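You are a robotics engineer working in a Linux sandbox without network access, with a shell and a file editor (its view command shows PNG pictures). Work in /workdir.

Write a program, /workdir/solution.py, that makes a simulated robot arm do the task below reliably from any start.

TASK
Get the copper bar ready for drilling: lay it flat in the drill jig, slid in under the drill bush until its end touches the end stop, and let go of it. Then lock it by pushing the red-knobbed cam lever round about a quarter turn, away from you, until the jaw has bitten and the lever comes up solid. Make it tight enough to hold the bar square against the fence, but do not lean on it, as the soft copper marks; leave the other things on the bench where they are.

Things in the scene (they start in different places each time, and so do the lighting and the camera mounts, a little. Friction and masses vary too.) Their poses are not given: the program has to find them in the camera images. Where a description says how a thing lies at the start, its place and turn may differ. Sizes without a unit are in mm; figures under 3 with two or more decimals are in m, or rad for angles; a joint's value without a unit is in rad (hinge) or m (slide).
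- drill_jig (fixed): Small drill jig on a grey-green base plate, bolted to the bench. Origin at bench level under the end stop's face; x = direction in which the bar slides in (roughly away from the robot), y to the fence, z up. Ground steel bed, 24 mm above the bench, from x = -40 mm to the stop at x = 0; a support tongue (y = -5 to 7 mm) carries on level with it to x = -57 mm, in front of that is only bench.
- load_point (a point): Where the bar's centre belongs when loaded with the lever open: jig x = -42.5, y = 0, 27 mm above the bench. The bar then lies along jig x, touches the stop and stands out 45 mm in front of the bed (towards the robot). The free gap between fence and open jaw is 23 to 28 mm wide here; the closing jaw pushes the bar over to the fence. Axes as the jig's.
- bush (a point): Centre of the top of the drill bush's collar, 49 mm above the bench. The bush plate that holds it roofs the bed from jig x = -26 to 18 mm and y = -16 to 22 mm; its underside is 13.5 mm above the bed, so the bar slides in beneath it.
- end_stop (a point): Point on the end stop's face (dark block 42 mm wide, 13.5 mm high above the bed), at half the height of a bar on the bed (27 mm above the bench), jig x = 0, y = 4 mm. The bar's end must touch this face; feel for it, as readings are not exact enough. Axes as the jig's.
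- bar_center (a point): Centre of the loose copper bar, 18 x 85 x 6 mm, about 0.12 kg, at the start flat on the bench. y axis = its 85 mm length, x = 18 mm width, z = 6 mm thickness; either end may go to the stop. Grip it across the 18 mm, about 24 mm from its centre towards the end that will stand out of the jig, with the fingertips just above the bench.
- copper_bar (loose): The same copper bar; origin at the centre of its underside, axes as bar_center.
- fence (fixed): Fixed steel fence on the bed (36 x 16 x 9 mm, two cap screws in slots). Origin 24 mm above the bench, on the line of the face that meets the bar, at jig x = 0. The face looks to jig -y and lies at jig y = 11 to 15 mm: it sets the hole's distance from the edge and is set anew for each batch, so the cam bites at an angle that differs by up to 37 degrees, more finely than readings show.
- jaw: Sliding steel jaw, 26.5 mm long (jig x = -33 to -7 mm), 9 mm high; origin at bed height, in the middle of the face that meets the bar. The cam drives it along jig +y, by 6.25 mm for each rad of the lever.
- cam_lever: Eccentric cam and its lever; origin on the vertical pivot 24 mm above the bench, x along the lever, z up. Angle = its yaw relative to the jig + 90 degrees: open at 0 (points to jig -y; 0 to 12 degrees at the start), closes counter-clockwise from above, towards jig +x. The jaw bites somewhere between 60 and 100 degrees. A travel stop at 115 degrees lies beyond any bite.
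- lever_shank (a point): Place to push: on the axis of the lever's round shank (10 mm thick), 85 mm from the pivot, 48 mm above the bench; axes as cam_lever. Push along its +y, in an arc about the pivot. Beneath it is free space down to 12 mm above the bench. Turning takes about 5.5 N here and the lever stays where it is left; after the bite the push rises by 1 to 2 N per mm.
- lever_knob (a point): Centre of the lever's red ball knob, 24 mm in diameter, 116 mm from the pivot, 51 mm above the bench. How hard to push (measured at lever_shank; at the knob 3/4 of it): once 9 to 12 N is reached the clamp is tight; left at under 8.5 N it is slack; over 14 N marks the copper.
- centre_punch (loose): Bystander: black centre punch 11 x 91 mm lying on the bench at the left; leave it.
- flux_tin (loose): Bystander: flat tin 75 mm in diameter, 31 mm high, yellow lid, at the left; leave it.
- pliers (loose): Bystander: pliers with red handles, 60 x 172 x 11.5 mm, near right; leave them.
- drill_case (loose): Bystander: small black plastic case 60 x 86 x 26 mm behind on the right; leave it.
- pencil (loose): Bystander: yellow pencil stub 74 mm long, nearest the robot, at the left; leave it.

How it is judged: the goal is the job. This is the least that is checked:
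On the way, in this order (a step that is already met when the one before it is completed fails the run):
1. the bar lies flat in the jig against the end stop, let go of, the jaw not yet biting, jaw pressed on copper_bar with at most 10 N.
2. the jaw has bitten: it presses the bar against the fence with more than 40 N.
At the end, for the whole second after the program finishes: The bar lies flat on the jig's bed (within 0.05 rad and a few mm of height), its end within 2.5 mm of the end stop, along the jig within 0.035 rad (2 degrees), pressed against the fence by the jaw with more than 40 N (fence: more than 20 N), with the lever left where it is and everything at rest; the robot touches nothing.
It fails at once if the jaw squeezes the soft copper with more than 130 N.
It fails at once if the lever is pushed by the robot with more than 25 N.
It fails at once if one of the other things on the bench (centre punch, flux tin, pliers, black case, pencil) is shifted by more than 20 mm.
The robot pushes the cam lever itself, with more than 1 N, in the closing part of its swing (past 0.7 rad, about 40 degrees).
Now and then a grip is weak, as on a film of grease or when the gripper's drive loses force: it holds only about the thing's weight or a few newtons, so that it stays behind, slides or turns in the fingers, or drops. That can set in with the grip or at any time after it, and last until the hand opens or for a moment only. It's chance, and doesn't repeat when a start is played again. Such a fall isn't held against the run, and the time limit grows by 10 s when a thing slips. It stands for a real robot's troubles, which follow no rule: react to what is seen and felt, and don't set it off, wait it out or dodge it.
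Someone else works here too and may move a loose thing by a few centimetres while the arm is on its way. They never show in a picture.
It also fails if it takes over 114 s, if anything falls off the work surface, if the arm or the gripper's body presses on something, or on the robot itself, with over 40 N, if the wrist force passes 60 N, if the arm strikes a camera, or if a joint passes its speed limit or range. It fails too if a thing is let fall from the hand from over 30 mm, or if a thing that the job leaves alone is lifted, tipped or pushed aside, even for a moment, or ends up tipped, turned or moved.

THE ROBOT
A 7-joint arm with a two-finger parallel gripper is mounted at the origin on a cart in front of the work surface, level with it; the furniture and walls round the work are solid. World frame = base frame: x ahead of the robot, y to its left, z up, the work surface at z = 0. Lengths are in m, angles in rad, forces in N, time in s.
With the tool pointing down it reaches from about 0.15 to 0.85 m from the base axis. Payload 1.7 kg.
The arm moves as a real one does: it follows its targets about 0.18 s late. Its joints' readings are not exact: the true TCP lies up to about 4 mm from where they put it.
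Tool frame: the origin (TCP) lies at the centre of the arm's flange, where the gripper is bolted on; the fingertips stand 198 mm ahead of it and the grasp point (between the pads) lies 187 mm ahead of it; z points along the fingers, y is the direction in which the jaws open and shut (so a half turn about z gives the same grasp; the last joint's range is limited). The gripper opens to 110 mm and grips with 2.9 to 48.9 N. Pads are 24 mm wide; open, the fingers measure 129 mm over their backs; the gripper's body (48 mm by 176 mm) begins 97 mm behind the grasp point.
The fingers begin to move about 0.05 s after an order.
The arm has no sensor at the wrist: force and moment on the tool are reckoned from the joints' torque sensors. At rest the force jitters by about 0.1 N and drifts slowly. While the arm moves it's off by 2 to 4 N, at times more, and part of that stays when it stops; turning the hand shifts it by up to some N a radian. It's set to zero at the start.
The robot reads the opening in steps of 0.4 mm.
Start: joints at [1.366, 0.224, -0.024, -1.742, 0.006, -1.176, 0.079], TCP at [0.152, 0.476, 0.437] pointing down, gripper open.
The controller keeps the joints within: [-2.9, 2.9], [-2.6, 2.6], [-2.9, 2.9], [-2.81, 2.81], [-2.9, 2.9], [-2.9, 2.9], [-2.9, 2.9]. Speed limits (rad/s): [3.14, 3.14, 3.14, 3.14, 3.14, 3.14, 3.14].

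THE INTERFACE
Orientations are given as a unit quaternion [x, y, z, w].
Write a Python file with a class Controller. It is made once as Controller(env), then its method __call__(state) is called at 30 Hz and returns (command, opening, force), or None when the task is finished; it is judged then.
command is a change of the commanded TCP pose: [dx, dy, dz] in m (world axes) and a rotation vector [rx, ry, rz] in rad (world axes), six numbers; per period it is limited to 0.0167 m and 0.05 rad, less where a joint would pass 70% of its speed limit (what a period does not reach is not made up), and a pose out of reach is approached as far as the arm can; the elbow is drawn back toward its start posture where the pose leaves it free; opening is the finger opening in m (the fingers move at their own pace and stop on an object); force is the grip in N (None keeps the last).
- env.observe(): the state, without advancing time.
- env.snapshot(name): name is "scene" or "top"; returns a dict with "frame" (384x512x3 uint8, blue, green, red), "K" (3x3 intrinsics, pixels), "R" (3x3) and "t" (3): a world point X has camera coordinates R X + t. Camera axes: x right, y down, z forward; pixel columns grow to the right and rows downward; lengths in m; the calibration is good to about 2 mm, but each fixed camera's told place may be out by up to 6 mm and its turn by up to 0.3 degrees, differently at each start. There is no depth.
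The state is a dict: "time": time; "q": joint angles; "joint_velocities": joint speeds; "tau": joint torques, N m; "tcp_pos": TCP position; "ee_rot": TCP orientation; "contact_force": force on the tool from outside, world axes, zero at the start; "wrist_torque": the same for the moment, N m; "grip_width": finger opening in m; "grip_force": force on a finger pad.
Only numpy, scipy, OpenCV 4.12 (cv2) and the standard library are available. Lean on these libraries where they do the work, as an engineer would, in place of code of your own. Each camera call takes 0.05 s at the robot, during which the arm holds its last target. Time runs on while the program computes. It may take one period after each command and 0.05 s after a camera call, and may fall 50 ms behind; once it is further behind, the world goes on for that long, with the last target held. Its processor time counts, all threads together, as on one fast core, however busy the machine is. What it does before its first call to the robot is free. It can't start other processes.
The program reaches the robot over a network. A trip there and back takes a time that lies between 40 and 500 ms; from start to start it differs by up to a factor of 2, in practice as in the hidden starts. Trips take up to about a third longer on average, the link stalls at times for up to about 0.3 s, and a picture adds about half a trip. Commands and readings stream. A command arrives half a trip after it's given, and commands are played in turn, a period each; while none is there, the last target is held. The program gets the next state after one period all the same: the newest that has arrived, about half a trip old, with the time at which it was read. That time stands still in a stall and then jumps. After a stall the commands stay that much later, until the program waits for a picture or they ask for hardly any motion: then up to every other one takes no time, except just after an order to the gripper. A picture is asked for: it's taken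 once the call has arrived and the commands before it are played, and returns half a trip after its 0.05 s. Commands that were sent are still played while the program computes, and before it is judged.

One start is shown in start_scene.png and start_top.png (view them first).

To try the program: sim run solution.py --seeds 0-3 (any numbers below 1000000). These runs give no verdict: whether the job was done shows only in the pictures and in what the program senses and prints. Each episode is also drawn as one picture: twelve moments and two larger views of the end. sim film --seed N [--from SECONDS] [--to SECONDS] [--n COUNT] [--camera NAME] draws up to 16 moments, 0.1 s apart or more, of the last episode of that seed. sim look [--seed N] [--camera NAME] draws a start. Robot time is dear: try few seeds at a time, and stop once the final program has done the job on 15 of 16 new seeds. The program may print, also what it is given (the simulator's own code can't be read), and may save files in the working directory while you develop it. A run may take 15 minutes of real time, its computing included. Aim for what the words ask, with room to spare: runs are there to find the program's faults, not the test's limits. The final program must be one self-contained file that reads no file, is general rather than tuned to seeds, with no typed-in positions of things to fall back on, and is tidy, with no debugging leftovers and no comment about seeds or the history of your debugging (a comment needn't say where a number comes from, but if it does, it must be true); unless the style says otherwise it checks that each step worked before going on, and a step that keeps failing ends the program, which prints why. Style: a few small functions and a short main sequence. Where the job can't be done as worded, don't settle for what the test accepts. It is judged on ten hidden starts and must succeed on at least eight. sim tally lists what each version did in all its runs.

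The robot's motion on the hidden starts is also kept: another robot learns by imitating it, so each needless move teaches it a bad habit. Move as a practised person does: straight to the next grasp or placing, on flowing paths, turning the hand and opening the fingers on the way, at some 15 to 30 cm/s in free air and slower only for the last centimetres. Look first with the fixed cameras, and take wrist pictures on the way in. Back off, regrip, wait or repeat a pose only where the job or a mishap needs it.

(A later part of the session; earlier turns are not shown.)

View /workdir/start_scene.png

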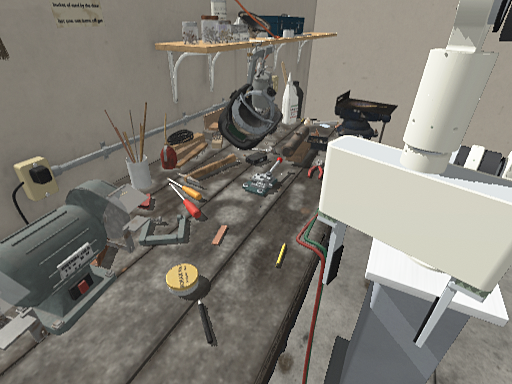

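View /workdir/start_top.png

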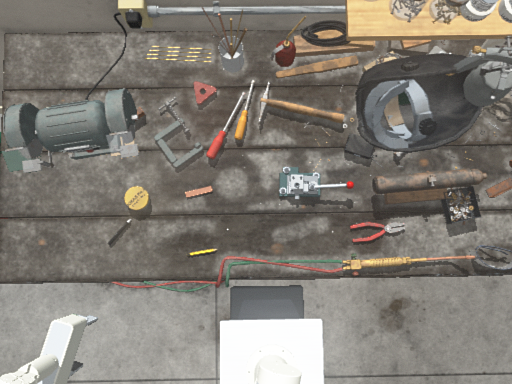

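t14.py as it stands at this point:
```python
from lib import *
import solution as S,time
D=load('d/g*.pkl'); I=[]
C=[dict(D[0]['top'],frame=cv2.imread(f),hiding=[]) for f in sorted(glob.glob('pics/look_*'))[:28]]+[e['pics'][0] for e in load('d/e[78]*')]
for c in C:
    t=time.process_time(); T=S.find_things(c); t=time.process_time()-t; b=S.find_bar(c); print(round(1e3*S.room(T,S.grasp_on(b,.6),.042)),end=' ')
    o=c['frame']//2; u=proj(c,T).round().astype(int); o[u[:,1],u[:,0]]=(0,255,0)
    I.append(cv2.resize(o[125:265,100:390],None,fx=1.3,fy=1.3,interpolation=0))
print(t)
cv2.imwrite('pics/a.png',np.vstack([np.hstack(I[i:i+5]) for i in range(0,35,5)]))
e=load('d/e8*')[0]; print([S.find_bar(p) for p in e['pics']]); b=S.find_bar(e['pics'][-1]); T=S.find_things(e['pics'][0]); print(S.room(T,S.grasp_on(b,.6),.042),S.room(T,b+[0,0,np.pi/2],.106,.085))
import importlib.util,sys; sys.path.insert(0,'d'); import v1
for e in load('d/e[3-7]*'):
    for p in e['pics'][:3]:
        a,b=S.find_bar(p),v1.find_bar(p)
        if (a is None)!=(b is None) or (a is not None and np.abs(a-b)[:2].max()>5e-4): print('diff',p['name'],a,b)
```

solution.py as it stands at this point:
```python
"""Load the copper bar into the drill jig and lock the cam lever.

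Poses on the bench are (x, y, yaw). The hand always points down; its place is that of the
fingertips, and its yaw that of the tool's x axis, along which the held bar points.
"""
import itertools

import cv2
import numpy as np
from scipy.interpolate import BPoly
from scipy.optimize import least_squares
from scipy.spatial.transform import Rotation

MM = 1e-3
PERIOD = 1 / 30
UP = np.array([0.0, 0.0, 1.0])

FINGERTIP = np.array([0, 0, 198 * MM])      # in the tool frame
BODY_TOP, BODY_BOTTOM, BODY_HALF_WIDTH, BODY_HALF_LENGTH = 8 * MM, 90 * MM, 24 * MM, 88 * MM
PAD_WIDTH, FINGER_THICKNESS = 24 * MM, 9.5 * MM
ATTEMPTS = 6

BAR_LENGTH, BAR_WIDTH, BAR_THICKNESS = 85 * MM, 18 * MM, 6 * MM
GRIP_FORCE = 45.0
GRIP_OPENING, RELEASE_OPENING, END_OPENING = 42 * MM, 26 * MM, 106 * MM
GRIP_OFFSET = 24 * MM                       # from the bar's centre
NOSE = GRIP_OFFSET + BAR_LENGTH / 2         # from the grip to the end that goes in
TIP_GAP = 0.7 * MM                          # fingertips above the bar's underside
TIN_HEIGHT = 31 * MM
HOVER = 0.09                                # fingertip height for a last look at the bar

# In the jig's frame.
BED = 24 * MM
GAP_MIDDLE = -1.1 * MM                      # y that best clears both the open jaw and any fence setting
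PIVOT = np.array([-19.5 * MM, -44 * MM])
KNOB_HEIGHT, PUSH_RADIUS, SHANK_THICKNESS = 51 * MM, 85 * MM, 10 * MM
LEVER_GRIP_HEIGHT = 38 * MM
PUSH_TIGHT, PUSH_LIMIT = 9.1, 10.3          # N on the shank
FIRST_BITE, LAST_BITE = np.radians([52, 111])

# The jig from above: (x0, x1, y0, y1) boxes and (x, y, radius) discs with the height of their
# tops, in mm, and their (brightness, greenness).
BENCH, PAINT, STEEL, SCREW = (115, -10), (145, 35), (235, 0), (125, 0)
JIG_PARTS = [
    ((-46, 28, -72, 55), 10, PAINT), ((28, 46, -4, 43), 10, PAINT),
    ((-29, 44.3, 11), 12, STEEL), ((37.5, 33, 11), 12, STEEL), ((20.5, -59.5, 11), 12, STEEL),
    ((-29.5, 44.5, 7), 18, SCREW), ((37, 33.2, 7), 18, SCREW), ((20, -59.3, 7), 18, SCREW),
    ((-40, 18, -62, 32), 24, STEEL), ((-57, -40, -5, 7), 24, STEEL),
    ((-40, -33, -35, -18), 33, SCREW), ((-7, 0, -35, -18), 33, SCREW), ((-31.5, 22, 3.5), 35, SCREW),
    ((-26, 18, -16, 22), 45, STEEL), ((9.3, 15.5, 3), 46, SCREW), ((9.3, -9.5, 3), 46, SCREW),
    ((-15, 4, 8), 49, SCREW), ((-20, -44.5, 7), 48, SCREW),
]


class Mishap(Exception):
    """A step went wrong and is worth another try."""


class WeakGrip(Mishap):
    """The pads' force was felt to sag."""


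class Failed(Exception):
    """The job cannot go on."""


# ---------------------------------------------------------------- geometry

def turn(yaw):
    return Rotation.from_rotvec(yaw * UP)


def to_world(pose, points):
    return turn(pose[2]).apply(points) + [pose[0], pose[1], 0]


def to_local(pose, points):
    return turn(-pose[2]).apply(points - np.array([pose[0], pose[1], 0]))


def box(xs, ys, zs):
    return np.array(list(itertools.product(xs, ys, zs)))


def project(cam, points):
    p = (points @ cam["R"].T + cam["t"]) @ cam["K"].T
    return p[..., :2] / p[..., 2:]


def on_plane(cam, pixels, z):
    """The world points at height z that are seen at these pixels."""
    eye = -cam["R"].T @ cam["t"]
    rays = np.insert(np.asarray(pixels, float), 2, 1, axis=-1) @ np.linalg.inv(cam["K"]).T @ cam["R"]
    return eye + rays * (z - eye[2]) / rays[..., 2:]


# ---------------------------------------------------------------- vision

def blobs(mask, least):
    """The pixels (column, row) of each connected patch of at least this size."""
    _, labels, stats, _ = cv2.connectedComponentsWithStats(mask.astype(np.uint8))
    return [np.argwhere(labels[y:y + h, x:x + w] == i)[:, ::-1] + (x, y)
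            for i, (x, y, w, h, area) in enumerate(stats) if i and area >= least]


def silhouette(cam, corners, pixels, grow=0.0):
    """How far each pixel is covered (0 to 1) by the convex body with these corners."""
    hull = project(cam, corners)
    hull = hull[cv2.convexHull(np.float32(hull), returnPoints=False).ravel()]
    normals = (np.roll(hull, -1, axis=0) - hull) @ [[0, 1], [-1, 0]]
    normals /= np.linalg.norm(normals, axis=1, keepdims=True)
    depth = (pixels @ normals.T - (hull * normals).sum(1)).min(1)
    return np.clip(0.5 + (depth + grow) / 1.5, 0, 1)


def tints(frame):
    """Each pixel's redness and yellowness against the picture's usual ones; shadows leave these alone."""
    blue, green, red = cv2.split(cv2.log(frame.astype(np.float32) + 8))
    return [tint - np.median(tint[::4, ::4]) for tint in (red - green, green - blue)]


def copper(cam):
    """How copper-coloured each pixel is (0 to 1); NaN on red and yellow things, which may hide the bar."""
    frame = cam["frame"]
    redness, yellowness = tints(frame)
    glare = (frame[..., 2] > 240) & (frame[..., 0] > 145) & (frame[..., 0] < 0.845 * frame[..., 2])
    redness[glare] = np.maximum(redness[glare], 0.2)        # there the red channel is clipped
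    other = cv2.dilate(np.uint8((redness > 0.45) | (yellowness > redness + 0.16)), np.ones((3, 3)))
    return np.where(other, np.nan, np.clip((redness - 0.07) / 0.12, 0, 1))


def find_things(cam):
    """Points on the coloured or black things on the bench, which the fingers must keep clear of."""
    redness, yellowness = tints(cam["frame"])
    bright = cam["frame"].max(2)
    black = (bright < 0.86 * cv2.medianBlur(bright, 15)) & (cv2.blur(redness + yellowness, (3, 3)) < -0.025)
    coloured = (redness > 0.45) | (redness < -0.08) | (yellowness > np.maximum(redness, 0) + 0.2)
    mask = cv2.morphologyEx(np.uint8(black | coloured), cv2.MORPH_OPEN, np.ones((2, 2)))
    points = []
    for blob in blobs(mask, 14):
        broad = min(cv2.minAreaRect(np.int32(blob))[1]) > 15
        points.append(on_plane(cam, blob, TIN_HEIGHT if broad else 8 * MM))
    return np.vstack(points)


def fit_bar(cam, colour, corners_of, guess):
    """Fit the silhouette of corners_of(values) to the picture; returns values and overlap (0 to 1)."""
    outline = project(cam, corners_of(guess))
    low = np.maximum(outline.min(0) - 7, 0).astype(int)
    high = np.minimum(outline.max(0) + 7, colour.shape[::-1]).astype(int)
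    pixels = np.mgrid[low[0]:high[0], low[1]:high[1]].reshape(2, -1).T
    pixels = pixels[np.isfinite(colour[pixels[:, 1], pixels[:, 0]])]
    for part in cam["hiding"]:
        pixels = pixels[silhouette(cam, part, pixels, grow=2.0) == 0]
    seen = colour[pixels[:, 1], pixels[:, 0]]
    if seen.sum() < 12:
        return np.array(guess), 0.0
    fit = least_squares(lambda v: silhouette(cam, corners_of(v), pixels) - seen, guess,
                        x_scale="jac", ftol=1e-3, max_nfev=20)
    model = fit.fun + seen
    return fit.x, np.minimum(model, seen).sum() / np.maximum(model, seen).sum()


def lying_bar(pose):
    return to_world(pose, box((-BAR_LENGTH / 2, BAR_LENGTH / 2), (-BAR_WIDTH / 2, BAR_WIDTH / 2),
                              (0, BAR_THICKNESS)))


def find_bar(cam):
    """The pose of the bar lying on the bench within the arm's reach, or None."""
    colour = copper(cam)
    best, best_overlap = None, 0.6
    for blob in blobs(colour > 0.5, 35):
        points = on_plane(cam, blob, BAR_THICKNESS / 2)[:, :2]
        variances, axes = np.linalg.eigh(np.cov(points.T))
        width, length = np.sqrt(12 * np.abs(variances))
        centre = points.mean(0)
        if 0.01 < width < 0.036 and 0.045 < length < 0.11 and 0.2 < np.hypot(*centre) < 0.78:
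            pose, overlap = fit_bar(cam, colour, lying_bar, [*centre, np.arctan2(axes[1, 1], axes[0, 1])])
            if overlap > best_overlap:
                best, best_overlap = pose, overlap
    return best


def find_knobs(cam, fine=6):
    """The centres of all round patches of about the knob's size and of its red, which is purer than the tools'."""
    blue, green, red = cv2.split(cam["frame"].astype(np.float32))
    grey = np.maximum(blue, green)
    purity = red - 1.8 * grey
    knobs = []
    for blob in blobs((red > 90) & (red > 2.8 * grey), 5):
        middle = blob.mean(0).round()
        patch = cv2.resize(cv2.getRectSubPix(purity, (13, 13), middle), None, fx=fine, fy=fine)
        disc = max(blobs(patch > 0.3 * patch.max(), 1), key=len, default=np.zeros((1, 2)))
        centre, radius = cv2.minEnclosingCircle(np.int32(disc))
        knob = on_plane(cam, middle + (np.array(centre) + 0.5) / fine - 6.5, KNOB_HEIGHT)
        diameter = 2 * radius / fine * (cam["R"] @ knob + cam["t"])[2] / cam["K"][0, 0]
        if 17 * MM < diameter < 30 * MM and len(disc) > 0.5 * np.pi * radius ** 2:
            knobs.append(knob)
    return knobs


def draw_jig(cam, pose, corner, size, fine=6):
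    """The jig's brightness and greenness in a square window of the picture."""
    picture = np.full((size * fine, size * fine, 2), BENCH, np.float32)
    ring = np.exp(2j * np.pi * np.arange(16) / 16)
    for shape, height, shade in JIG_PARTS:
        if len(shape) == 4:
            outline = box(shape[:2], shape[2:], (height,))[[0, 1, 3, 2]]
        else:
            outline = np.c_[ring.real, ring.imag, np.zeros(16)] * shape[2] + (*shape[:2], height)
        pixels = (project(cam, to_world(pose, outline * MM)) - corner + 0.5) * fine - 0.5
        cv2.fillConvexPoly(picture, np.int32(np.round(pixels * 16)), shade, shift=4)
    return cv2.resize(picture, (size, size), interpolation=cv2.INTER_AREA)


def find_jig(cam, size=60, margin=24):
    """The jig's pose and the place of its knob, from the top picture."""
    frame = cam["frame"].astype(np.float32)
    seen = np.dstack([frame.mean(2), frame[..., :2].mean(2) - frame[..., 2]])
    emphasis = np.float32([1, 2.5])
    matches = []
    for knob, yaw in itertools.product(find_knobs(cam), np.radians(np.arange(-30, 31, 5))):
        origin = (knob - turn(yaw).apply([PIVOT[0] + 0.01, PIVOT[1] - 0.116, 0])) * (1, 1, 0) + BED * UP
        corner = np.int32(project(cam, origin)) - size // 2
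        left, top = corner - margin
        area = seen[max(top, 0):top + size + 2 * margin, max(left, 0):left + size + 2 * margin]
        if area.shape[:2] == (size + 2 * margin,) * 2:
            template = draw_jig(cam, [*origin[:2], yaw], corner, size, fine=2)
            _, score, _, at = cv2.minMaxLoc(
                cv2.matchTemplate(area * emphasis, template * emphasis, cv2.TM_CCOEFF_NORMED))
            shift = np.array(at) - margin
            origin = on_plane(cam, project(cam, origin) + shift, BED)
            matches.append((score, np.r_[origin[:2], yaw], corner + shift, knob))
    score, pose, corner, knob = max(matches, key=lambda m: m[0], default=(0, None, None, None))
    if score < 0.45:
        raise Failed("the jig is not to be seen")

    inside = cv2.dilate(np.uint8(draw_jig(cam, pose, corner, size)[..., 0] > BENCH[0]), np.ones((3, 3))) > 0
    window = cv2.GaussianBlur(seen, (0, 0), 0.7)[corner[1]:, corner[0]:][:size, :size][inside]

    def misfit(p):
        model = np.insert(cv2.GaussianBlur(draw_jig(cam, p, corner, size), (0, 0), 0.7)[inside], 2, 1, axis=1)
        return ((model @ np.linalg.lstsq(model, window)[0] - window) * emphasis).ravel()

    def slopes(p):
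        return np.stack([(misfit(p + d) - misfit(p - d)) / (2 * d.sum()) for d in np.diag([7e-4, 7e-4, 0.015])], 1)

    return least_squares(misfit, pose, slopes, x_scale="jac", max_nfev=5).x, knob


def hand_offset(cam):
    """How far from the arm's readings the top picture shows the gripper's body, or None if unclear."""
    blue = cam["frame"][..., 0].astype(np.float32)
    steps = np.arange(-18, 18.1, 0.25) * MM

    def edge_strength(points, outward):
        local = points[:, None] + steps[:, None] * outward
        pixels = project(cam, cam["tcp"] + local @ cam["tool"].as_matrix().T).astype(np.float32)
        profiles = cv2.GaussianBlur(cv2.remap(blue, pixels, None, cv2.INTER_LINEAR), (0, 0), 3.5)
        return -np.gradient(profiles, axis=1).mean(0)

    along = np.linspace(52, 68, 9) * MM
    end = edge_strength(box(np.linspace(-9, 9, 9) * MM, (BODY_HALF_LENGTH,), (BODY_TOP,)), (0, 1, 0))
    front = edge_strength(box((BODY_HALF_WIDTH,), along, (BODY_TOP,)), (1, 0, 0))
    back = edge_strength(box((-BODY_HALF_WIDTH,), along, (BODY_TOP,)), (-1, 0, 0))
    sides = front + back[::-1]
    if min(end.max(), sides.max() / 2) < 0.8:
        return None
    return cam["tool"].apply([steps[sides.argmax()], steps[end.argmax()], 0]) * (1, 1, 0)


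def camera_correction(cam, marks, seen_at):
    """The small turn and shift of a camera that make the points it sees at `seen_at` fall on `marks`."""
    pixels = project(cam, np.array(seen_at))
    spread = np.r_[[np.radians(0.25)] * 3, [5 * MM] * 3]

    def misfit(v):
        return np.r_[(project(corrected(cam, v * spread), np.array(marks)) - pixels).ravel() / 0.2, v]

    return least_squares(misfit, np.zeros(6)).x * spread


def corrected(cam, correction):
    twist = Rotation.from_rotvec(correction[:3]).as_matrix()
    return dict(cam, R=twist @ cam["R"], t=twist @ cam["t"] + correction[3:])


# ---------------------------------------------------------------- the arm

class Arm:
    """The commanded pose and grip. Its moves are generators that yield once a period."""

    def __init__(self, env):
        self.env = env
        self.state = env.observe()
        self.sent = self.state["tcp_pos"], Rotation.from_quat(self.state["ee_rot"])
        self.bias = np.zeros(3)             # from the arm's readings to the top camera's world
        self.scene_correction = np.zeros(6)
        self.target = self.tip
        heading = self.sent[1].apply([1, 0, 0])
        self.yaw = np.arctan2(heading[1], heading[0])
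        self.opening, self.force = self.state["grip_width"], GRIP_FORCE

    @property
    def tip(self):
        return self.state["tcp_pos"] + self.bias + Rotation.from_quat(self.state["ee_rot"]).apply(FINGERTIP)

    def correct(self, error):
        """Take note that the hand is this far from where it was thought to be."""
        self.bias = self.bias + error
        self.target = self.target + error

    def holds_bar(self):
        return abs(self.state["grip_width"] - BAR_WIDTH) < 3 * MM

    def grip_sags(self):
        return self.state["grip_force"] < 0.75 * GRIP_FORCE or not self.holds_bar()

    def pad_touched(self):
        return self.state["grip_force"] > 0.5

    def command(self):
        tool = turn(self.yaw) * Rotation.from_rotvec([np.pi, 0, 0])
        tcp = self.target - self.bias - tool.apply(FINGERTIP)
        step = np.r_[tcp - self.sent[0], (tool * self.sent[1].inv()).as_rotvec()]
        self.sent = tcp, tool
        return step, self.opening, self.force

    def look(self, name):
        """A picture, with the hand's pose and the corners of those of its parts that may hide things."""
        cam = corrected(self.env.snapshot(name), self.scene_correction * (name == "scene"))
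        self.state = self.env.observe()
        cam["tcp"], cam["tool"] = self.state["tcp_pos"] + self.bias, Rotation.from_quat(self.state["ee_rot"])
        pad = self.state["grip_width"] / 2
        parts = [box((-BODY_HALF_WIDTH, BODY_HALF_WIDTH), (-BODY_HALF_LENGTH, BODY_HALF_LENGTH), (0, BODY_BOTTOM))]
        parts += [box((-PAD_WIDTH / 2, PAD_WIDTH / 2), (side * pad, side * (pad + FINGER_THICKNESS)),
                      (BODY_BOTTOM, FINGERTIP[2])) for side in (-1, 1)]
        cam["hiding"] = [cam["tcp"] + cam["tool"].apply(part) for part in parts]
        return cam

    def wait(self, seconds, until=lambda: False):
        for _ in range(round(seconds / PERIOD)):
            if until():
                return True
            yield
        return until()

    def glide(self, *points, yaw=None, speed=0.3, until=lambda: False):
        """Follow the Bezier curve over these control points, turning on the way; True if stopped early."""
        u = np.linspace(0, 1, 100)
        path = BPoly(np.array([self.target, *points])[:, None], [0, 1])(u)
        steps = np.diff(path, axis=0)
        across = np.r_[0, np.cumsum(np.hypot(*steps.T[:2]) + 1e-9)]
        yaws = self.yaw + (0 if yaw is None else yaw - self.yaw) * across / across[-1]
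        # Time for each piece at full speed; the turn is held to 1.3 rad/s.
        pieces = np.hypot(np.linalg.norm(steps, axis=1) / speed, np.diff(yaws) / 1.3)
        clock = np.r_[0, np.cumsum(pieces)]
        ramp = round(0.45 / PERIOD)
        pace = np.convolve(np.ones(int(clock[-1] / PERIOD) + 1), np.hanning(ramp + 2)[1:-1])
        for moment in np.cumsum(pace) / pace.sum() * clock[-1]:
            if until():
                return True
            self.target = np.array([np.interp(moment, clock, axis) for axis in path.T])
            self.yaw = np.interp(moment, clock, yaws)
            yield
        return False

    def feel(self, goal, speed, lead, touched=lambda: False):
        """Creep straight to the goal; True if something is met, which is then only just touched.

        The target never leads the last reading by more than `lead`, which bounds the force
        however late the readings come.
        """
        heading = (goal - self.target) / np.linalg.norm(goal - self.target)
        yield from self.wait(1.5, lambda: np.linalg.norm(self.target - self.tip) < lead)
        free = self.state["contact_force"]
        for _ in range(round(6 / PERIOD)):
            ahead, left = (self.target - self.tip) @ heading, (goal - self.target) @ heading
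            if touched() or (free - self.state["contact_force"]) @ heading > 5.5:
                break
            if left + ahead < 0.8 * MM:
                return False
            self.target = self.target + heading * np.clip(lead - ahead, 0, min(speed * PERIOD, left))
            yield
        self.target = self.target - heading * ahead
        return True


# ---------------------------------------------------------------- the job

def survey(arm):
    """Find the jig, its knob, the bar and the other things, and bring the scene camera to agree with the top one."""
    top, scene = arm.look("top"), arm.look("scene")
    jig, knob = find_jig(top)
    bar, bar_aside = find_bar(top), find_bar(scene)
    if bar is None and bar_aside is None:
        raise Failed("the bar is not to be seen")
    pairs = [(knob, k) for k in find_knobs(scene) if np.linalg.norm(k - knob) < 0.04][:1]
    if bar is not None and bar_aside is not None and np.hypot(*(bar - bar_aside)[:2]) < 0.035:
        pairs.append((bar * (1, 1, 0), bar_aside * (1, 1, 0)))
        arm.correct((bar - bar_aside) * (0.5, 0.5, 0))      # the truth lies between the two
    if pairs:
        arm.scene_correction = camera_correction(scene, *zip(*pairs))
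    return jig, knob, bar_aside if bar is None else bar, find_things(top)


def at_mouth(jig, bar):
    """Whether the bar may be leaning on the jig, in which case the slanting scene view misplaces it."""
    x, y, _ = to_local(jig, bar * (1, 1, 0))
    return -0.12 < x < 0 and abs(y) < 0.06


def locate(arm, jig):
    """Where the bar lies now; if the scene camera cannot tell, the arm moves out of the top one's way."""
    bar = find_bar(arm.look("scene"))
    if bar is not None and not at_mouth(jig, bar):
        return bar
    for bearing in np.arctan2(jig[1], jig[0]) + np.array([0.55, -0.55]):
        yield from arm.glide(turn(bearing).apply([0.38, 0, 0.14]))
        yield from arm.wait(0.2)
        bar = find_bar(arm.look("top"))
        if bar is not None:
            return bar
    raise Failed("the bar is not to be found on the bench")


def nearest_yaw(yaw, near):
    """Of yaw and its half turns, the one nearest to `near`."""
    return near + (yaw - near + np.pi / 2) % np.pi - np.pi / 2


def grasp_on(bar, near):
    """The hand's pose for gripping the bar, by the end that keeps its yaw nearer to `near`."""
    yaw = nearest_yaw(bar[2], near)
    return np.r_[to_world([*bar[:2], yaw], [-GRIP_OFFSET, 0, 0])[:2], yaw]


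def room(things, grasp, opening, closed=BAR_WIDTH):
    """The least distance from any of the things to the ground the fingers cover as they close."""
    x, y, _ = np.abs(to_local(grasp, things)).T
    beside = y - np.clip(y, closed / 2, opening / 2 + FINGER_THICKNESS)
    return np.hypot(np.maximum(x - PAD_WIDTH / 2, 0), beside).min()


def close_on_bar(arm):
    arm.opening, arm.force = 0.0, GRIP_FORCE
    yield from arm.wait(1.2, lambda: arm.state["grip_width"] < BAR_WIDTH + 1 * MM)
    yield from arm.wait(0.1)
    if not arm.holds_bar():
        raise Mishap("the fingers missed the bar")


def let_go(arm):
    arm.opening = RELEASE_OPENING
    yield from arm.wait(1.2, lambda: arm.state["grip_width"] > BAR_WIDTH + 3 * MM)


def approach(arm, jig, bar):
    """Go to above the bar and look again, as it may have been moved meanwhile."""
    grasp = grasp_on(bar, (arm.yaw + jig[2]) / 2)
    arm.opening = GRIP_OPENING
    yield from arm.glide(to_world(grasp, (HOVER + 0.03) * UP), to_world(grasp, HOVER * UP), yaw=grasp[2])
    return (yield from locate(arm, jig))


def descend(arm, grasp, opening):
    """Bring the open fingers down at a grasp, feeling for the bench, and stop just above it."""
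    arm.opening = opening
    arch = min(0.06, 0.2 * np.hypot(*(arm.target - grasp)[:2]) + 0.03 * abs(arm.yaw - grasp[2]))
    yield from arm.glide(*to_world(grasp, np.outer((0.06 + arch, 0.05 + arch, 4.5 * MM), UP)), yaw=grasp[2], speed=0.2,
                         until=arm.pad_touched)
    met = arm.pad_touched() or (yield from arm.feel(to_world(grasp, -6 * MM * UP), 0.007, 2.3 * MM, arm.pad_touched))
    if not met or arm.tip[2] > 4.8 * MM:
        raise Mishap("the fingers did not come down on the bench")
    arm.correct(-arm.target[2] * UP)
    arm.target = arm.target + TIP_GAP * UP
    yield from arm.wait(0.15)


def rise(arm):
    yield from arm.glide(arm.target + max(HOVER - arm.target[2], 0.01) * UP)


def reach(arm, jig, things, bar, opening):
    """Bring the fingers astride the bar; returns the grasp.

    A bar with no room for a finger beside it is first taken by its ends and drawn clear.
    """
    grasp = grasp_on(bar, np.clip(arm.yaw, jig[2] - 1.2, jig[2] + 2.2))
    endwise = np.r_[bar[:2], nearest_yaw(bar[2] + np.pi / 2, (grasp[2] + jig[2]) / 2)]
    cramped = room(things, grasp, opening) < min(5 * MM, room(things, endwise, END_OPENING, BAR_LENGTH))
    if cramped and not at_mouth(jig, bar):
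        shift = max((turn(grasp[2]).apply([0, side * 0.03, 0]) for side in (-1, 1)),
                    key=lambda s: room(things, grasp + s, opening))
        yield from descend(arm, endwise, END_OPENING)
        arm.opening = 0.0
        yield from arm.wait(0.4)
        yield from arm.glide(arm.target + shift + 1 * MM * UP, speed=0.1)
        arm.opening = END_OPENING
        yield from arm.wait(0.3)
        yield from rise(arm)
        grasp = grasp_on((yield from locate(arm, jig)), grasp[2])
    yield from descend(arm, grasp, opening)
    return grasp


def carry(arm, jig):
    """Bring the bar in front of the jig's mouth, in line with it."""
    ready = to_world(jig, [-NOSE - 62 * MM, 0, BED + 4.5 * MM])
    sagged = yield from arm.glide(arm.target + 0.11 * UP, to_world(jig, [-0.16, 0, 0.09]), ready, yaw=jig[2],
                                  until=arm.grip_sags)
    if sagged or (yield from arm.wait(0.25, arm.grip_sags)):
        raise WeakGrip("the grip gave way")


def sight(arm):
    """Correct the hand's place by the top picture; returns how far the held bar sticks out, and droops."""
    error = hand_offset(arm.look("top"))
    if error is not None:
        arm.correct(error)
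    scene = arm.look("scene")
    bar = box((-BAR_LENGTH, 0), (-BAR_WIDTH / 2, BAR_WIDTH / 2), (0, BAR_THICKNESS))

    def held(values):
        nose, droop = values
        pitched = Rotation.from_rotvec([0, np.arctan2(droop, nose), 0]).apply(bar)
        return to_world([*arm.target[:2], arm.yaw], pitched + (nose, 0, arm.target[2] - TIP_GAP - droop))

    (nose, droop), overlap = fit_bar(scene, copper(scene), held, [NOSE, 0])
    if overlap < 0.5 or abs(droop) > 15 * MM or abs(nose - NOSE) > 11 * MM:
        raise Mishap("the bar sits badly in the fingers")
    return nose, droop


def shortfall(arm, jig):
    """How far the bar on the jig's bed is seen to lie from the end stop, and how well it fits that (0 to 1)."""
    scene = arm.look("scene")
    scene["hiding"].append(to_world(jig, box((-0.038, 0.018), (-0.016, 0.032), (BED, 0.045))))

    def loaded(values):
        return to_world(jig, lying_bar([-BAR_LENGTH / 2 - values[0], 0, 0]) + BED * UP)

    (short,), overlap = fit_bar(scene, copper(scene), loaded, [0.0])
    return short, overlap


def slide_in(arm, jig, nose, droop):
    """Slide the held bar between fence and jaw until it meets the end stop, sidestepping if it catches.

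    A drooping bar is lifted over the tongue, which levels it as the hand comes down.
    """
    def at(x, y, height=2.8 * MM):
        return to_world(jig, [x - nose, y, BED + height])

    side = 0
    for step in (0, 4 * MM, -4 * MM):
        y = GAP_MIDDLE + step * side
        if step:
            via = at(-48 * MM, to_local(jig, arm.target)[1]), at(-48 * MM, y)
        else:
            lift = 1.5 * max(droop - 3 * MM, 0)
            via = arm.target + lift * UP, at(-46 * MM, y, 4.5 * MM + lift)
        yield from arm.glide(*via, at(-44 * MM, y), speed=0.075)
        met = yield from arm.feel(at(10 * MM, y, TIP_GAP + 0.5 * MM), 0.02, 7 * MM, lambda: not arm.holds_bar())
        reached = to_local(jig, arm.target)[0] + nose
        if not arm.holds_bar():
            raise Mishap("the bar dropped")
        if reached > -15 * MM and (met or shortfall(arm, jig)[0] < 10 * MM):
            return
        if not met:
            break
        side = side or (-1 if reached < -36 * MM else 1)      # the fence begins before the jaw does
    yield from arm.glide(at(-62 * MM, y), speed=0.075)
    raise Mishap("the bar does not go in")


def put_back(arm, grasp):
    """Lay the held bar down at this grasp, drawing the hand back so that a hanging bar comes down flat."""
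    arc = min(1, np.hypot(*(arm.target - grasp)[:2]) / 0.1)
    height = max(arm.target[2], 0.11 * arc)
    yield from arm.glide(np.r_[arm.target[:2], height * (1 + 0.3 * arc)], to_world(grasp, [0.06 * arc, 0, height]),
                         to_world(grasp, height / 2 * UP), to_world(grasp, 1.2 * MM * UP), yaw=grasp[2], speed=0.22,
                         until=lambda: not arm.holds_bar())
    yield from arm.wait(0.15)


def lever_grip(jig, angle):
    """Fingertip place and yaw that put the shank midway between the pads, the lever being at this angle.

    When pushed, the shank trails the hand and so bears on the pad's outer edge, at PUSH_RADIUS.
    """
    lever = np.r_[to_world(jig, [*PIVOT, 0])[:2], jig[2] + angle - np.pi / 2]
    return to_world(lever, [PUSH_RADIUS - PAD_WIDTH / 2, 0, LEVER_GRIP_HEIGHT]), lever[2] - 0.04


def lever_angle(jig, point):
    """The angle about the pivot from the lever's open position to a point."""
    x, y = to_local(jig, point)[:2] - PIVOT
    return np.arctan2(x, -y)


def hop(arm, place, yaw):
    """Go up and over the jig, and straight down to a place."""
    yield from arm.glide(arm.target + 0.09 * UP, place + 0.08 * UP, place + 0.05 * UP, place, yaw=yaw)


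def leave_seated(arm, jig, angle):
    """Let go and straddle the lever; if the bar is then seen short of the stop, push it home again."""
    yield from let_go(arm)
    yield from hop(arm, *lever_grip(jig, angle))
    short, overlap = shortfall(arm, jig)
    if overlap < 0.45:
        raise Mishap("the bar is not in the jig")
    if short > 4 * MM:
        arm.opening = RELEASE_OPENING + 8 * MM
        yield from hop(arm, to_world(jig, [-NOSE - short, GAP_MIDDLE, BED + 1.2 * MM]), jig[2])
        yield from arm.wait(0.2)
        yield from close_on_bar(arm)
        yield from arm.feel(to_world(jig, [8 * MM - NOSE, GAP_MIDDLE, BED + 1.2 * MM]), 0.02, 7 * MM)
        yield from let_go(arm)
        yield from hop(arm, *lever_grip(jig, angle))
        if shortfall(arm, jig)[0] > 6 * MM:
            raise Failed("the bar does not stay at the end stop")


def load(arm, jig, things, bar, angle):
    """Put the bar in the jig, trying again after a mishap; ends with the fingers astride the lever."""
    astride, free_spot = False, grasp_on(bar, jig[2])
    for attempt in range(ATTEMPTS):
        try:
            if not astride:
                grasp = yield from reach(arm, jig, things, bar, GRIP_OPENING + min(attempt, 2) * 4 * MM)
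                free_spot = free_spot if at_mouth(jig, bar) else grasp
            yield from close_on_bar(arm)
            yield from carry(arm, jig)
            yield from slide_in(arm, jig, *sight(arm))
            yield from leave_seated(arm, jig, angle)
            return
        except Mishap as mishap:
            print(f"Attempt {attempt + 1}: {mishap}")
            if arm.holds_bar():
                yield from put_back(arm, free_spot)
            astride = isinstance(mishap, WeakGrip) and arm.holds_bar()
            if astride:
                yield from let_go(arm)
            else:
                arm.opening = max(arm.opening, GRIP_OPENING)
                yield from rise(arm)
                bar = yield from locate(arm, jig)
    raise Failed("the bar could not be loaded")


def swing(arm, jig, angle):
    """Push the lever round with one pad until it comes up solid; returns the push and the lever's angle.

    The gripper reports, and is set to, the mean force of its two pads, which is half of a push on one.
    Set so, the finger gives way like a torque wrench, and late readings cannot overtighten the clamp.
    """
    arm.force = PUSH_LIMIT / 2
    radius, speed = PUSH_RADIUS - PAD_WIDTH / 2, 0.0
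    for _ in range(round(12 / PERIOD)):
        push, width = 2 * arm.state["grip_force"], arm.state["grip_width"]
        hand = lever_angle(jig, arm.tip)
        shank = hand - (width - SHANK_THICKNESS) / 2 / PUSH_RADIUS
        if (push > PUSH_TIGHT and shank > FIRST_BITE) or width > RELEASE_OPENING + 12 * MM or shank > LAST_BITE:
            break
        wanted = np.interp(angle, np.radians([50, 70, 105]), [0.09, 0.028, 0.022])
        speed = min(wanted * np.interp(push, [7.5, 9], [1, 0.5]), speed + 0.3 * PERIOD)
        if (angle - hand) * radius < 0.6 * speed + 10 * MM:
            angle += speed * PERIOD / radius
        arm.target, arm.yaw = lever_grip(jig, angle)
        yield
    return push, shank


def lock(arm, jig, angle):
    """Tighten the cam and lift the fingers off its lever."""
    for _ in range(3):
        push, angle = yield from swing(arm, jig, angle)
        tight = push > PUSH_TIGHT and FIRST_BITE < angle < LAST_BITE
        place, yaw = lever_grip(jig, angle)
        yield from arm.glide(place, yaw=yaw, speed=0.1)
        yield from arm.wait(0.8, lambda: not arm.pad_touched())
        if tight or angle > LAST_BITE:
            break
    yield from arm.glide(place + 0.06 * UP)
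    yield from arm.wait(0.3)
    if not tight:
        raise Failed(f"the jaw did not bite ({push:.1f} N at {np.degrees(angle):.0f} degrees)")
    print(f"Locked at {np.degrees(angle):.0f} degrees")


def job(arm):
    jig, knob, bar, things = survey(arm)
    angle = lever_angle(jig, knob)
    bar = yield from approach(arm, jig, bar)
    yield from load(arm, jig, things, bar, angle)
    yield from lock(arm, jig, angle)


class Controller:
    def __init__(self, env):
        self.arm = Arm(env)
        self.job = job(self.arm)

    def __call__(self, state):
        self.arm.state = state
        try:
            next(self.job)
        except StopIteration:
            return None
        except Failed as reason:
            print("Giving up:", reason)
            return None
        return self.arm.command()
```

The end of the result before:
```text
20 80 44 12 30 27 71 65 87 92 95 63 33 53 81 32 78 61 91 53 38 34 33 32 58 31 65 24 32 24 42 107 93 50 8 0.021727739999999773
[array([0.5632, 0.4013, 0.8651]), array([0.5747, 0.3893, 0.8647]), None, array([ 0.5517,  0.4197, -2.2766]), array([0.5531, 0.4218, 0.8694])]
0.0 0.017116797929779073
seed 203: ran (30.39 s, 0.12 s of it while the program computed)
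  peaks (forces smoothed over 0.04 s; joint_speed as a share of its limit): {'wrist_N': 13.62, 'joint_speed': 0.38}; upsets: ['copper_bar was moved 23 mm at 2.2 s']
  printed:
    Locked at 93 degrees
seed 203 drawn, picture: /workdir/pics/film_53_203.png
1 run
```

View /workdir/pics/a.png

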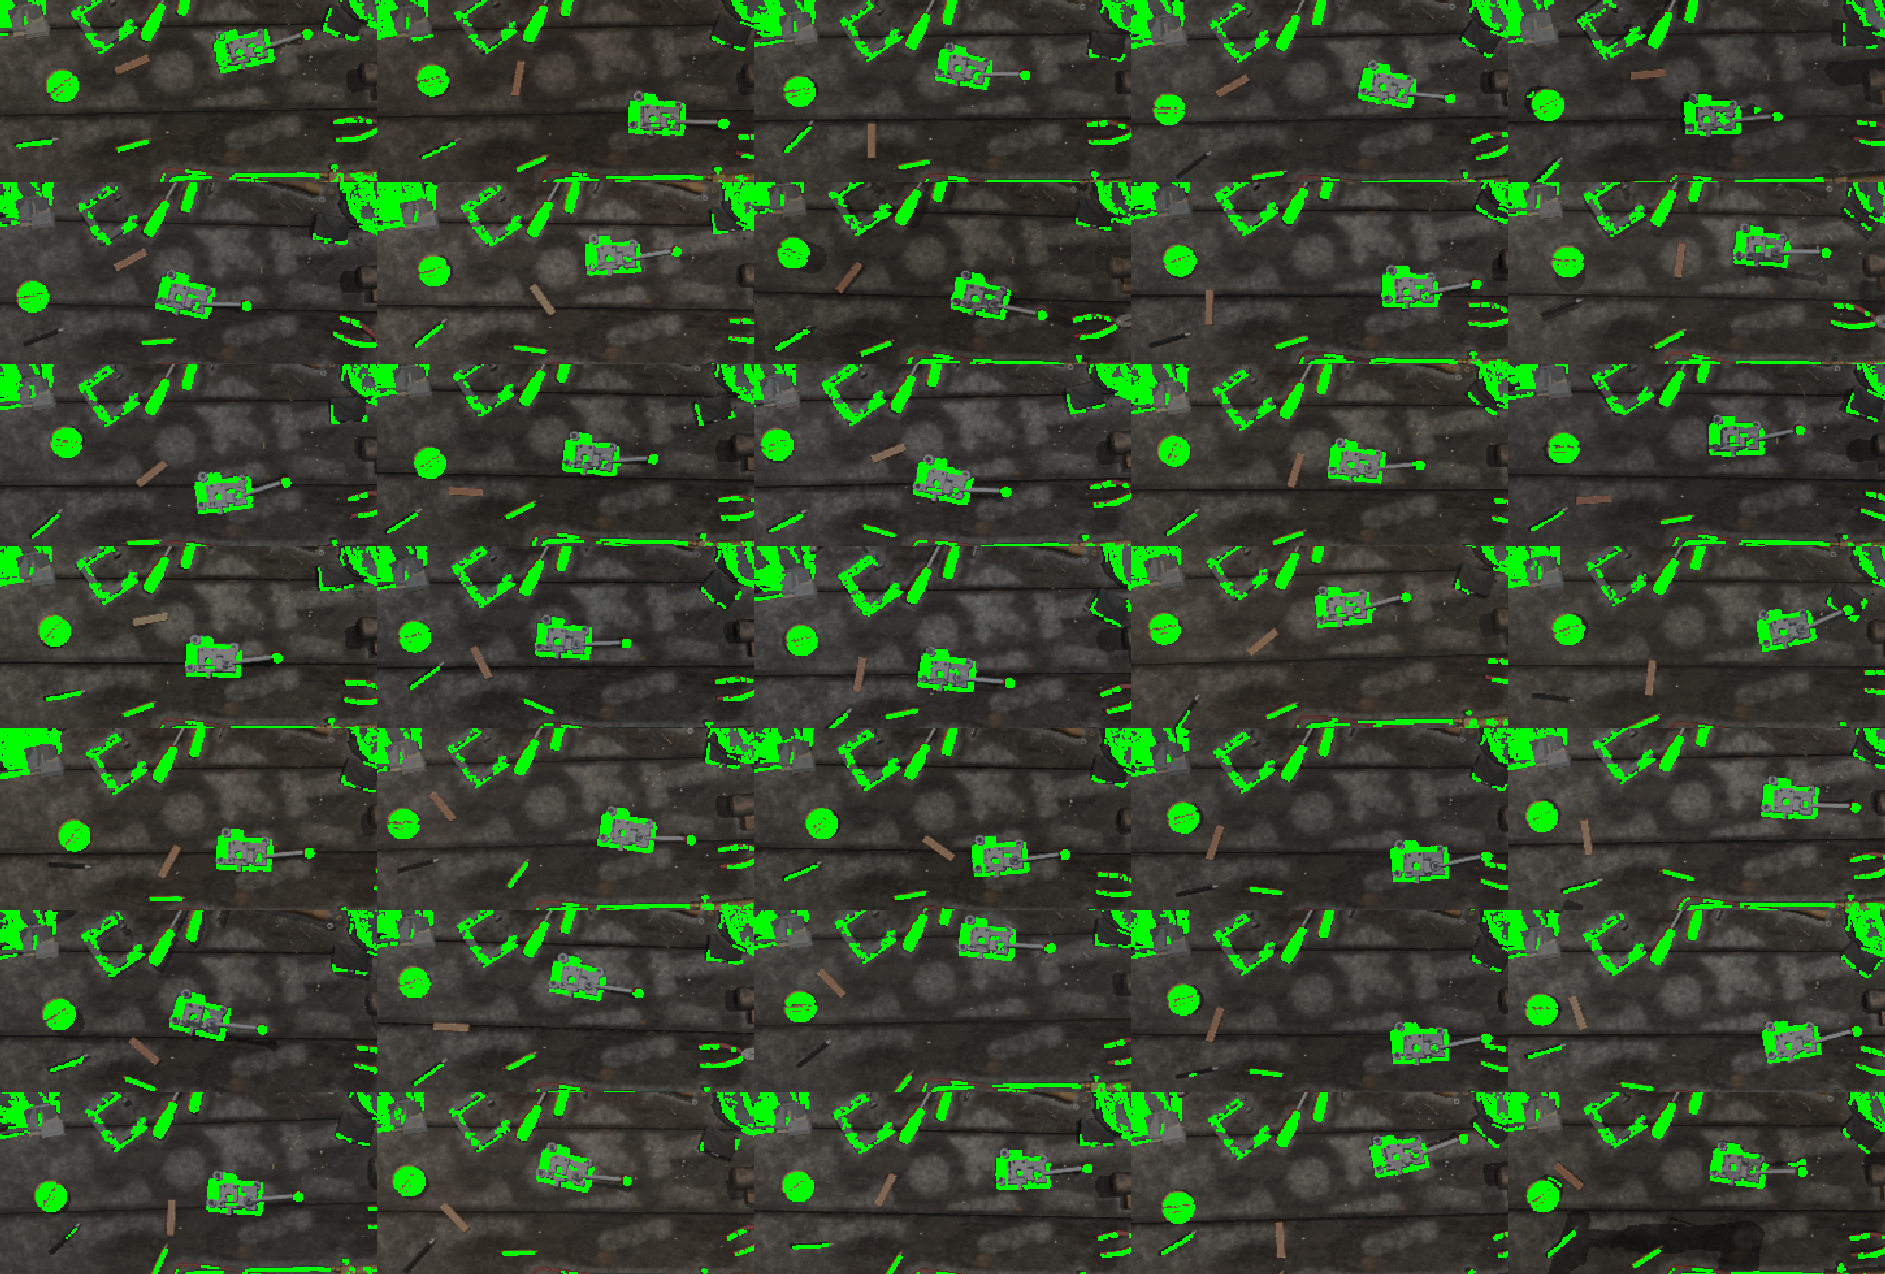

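```bash
cd /workdir; python - <<'E'
s=open('solution.py').read()
a="    black = (bright < 0.86 * cv2.medianBlur(bright, 15)) & (cv2.blur(redness + yellowness, (3, 3)) < -0.025)\n"
assert a in s
s=s.replace(a,'''    warmth = np.uint8(np.clip(128 + 250 * cv2.blur(redness + yellowness, (3, 3)), 0, 255))
    black = (bright < 0.82 * cv2.medianBlur(bright, 15)) & (warmth < cv2.medianBlur(warmth, 15) - 8.0)
''')
open('solution.py','w').write(s)
E
python t14.py | head -3; sim film --seed 203 --from 2.5 --to 17.5 --n 16
```

View /workdir/pics/a.png

View /workdir/pics/film_53_203.png

```text
20 83 44 12 30 27 71 65 39 92 95 63 35 53 81 32 78 63 92 53 38 34 33 32 58 31 65 24 32 24 42 107 93 50 3 0.03174389
[array([0.5632, 0.4013, 0.8651]), array([0.5747, 0.3893, 0.8647]), None, array([ 0.5517,  0.4197, -2.2766]), array([0.5531, 0.4218, 0.8694])]
0.0 0.019050262497411524
picture: /workdir/pics/part_0_203.png
```

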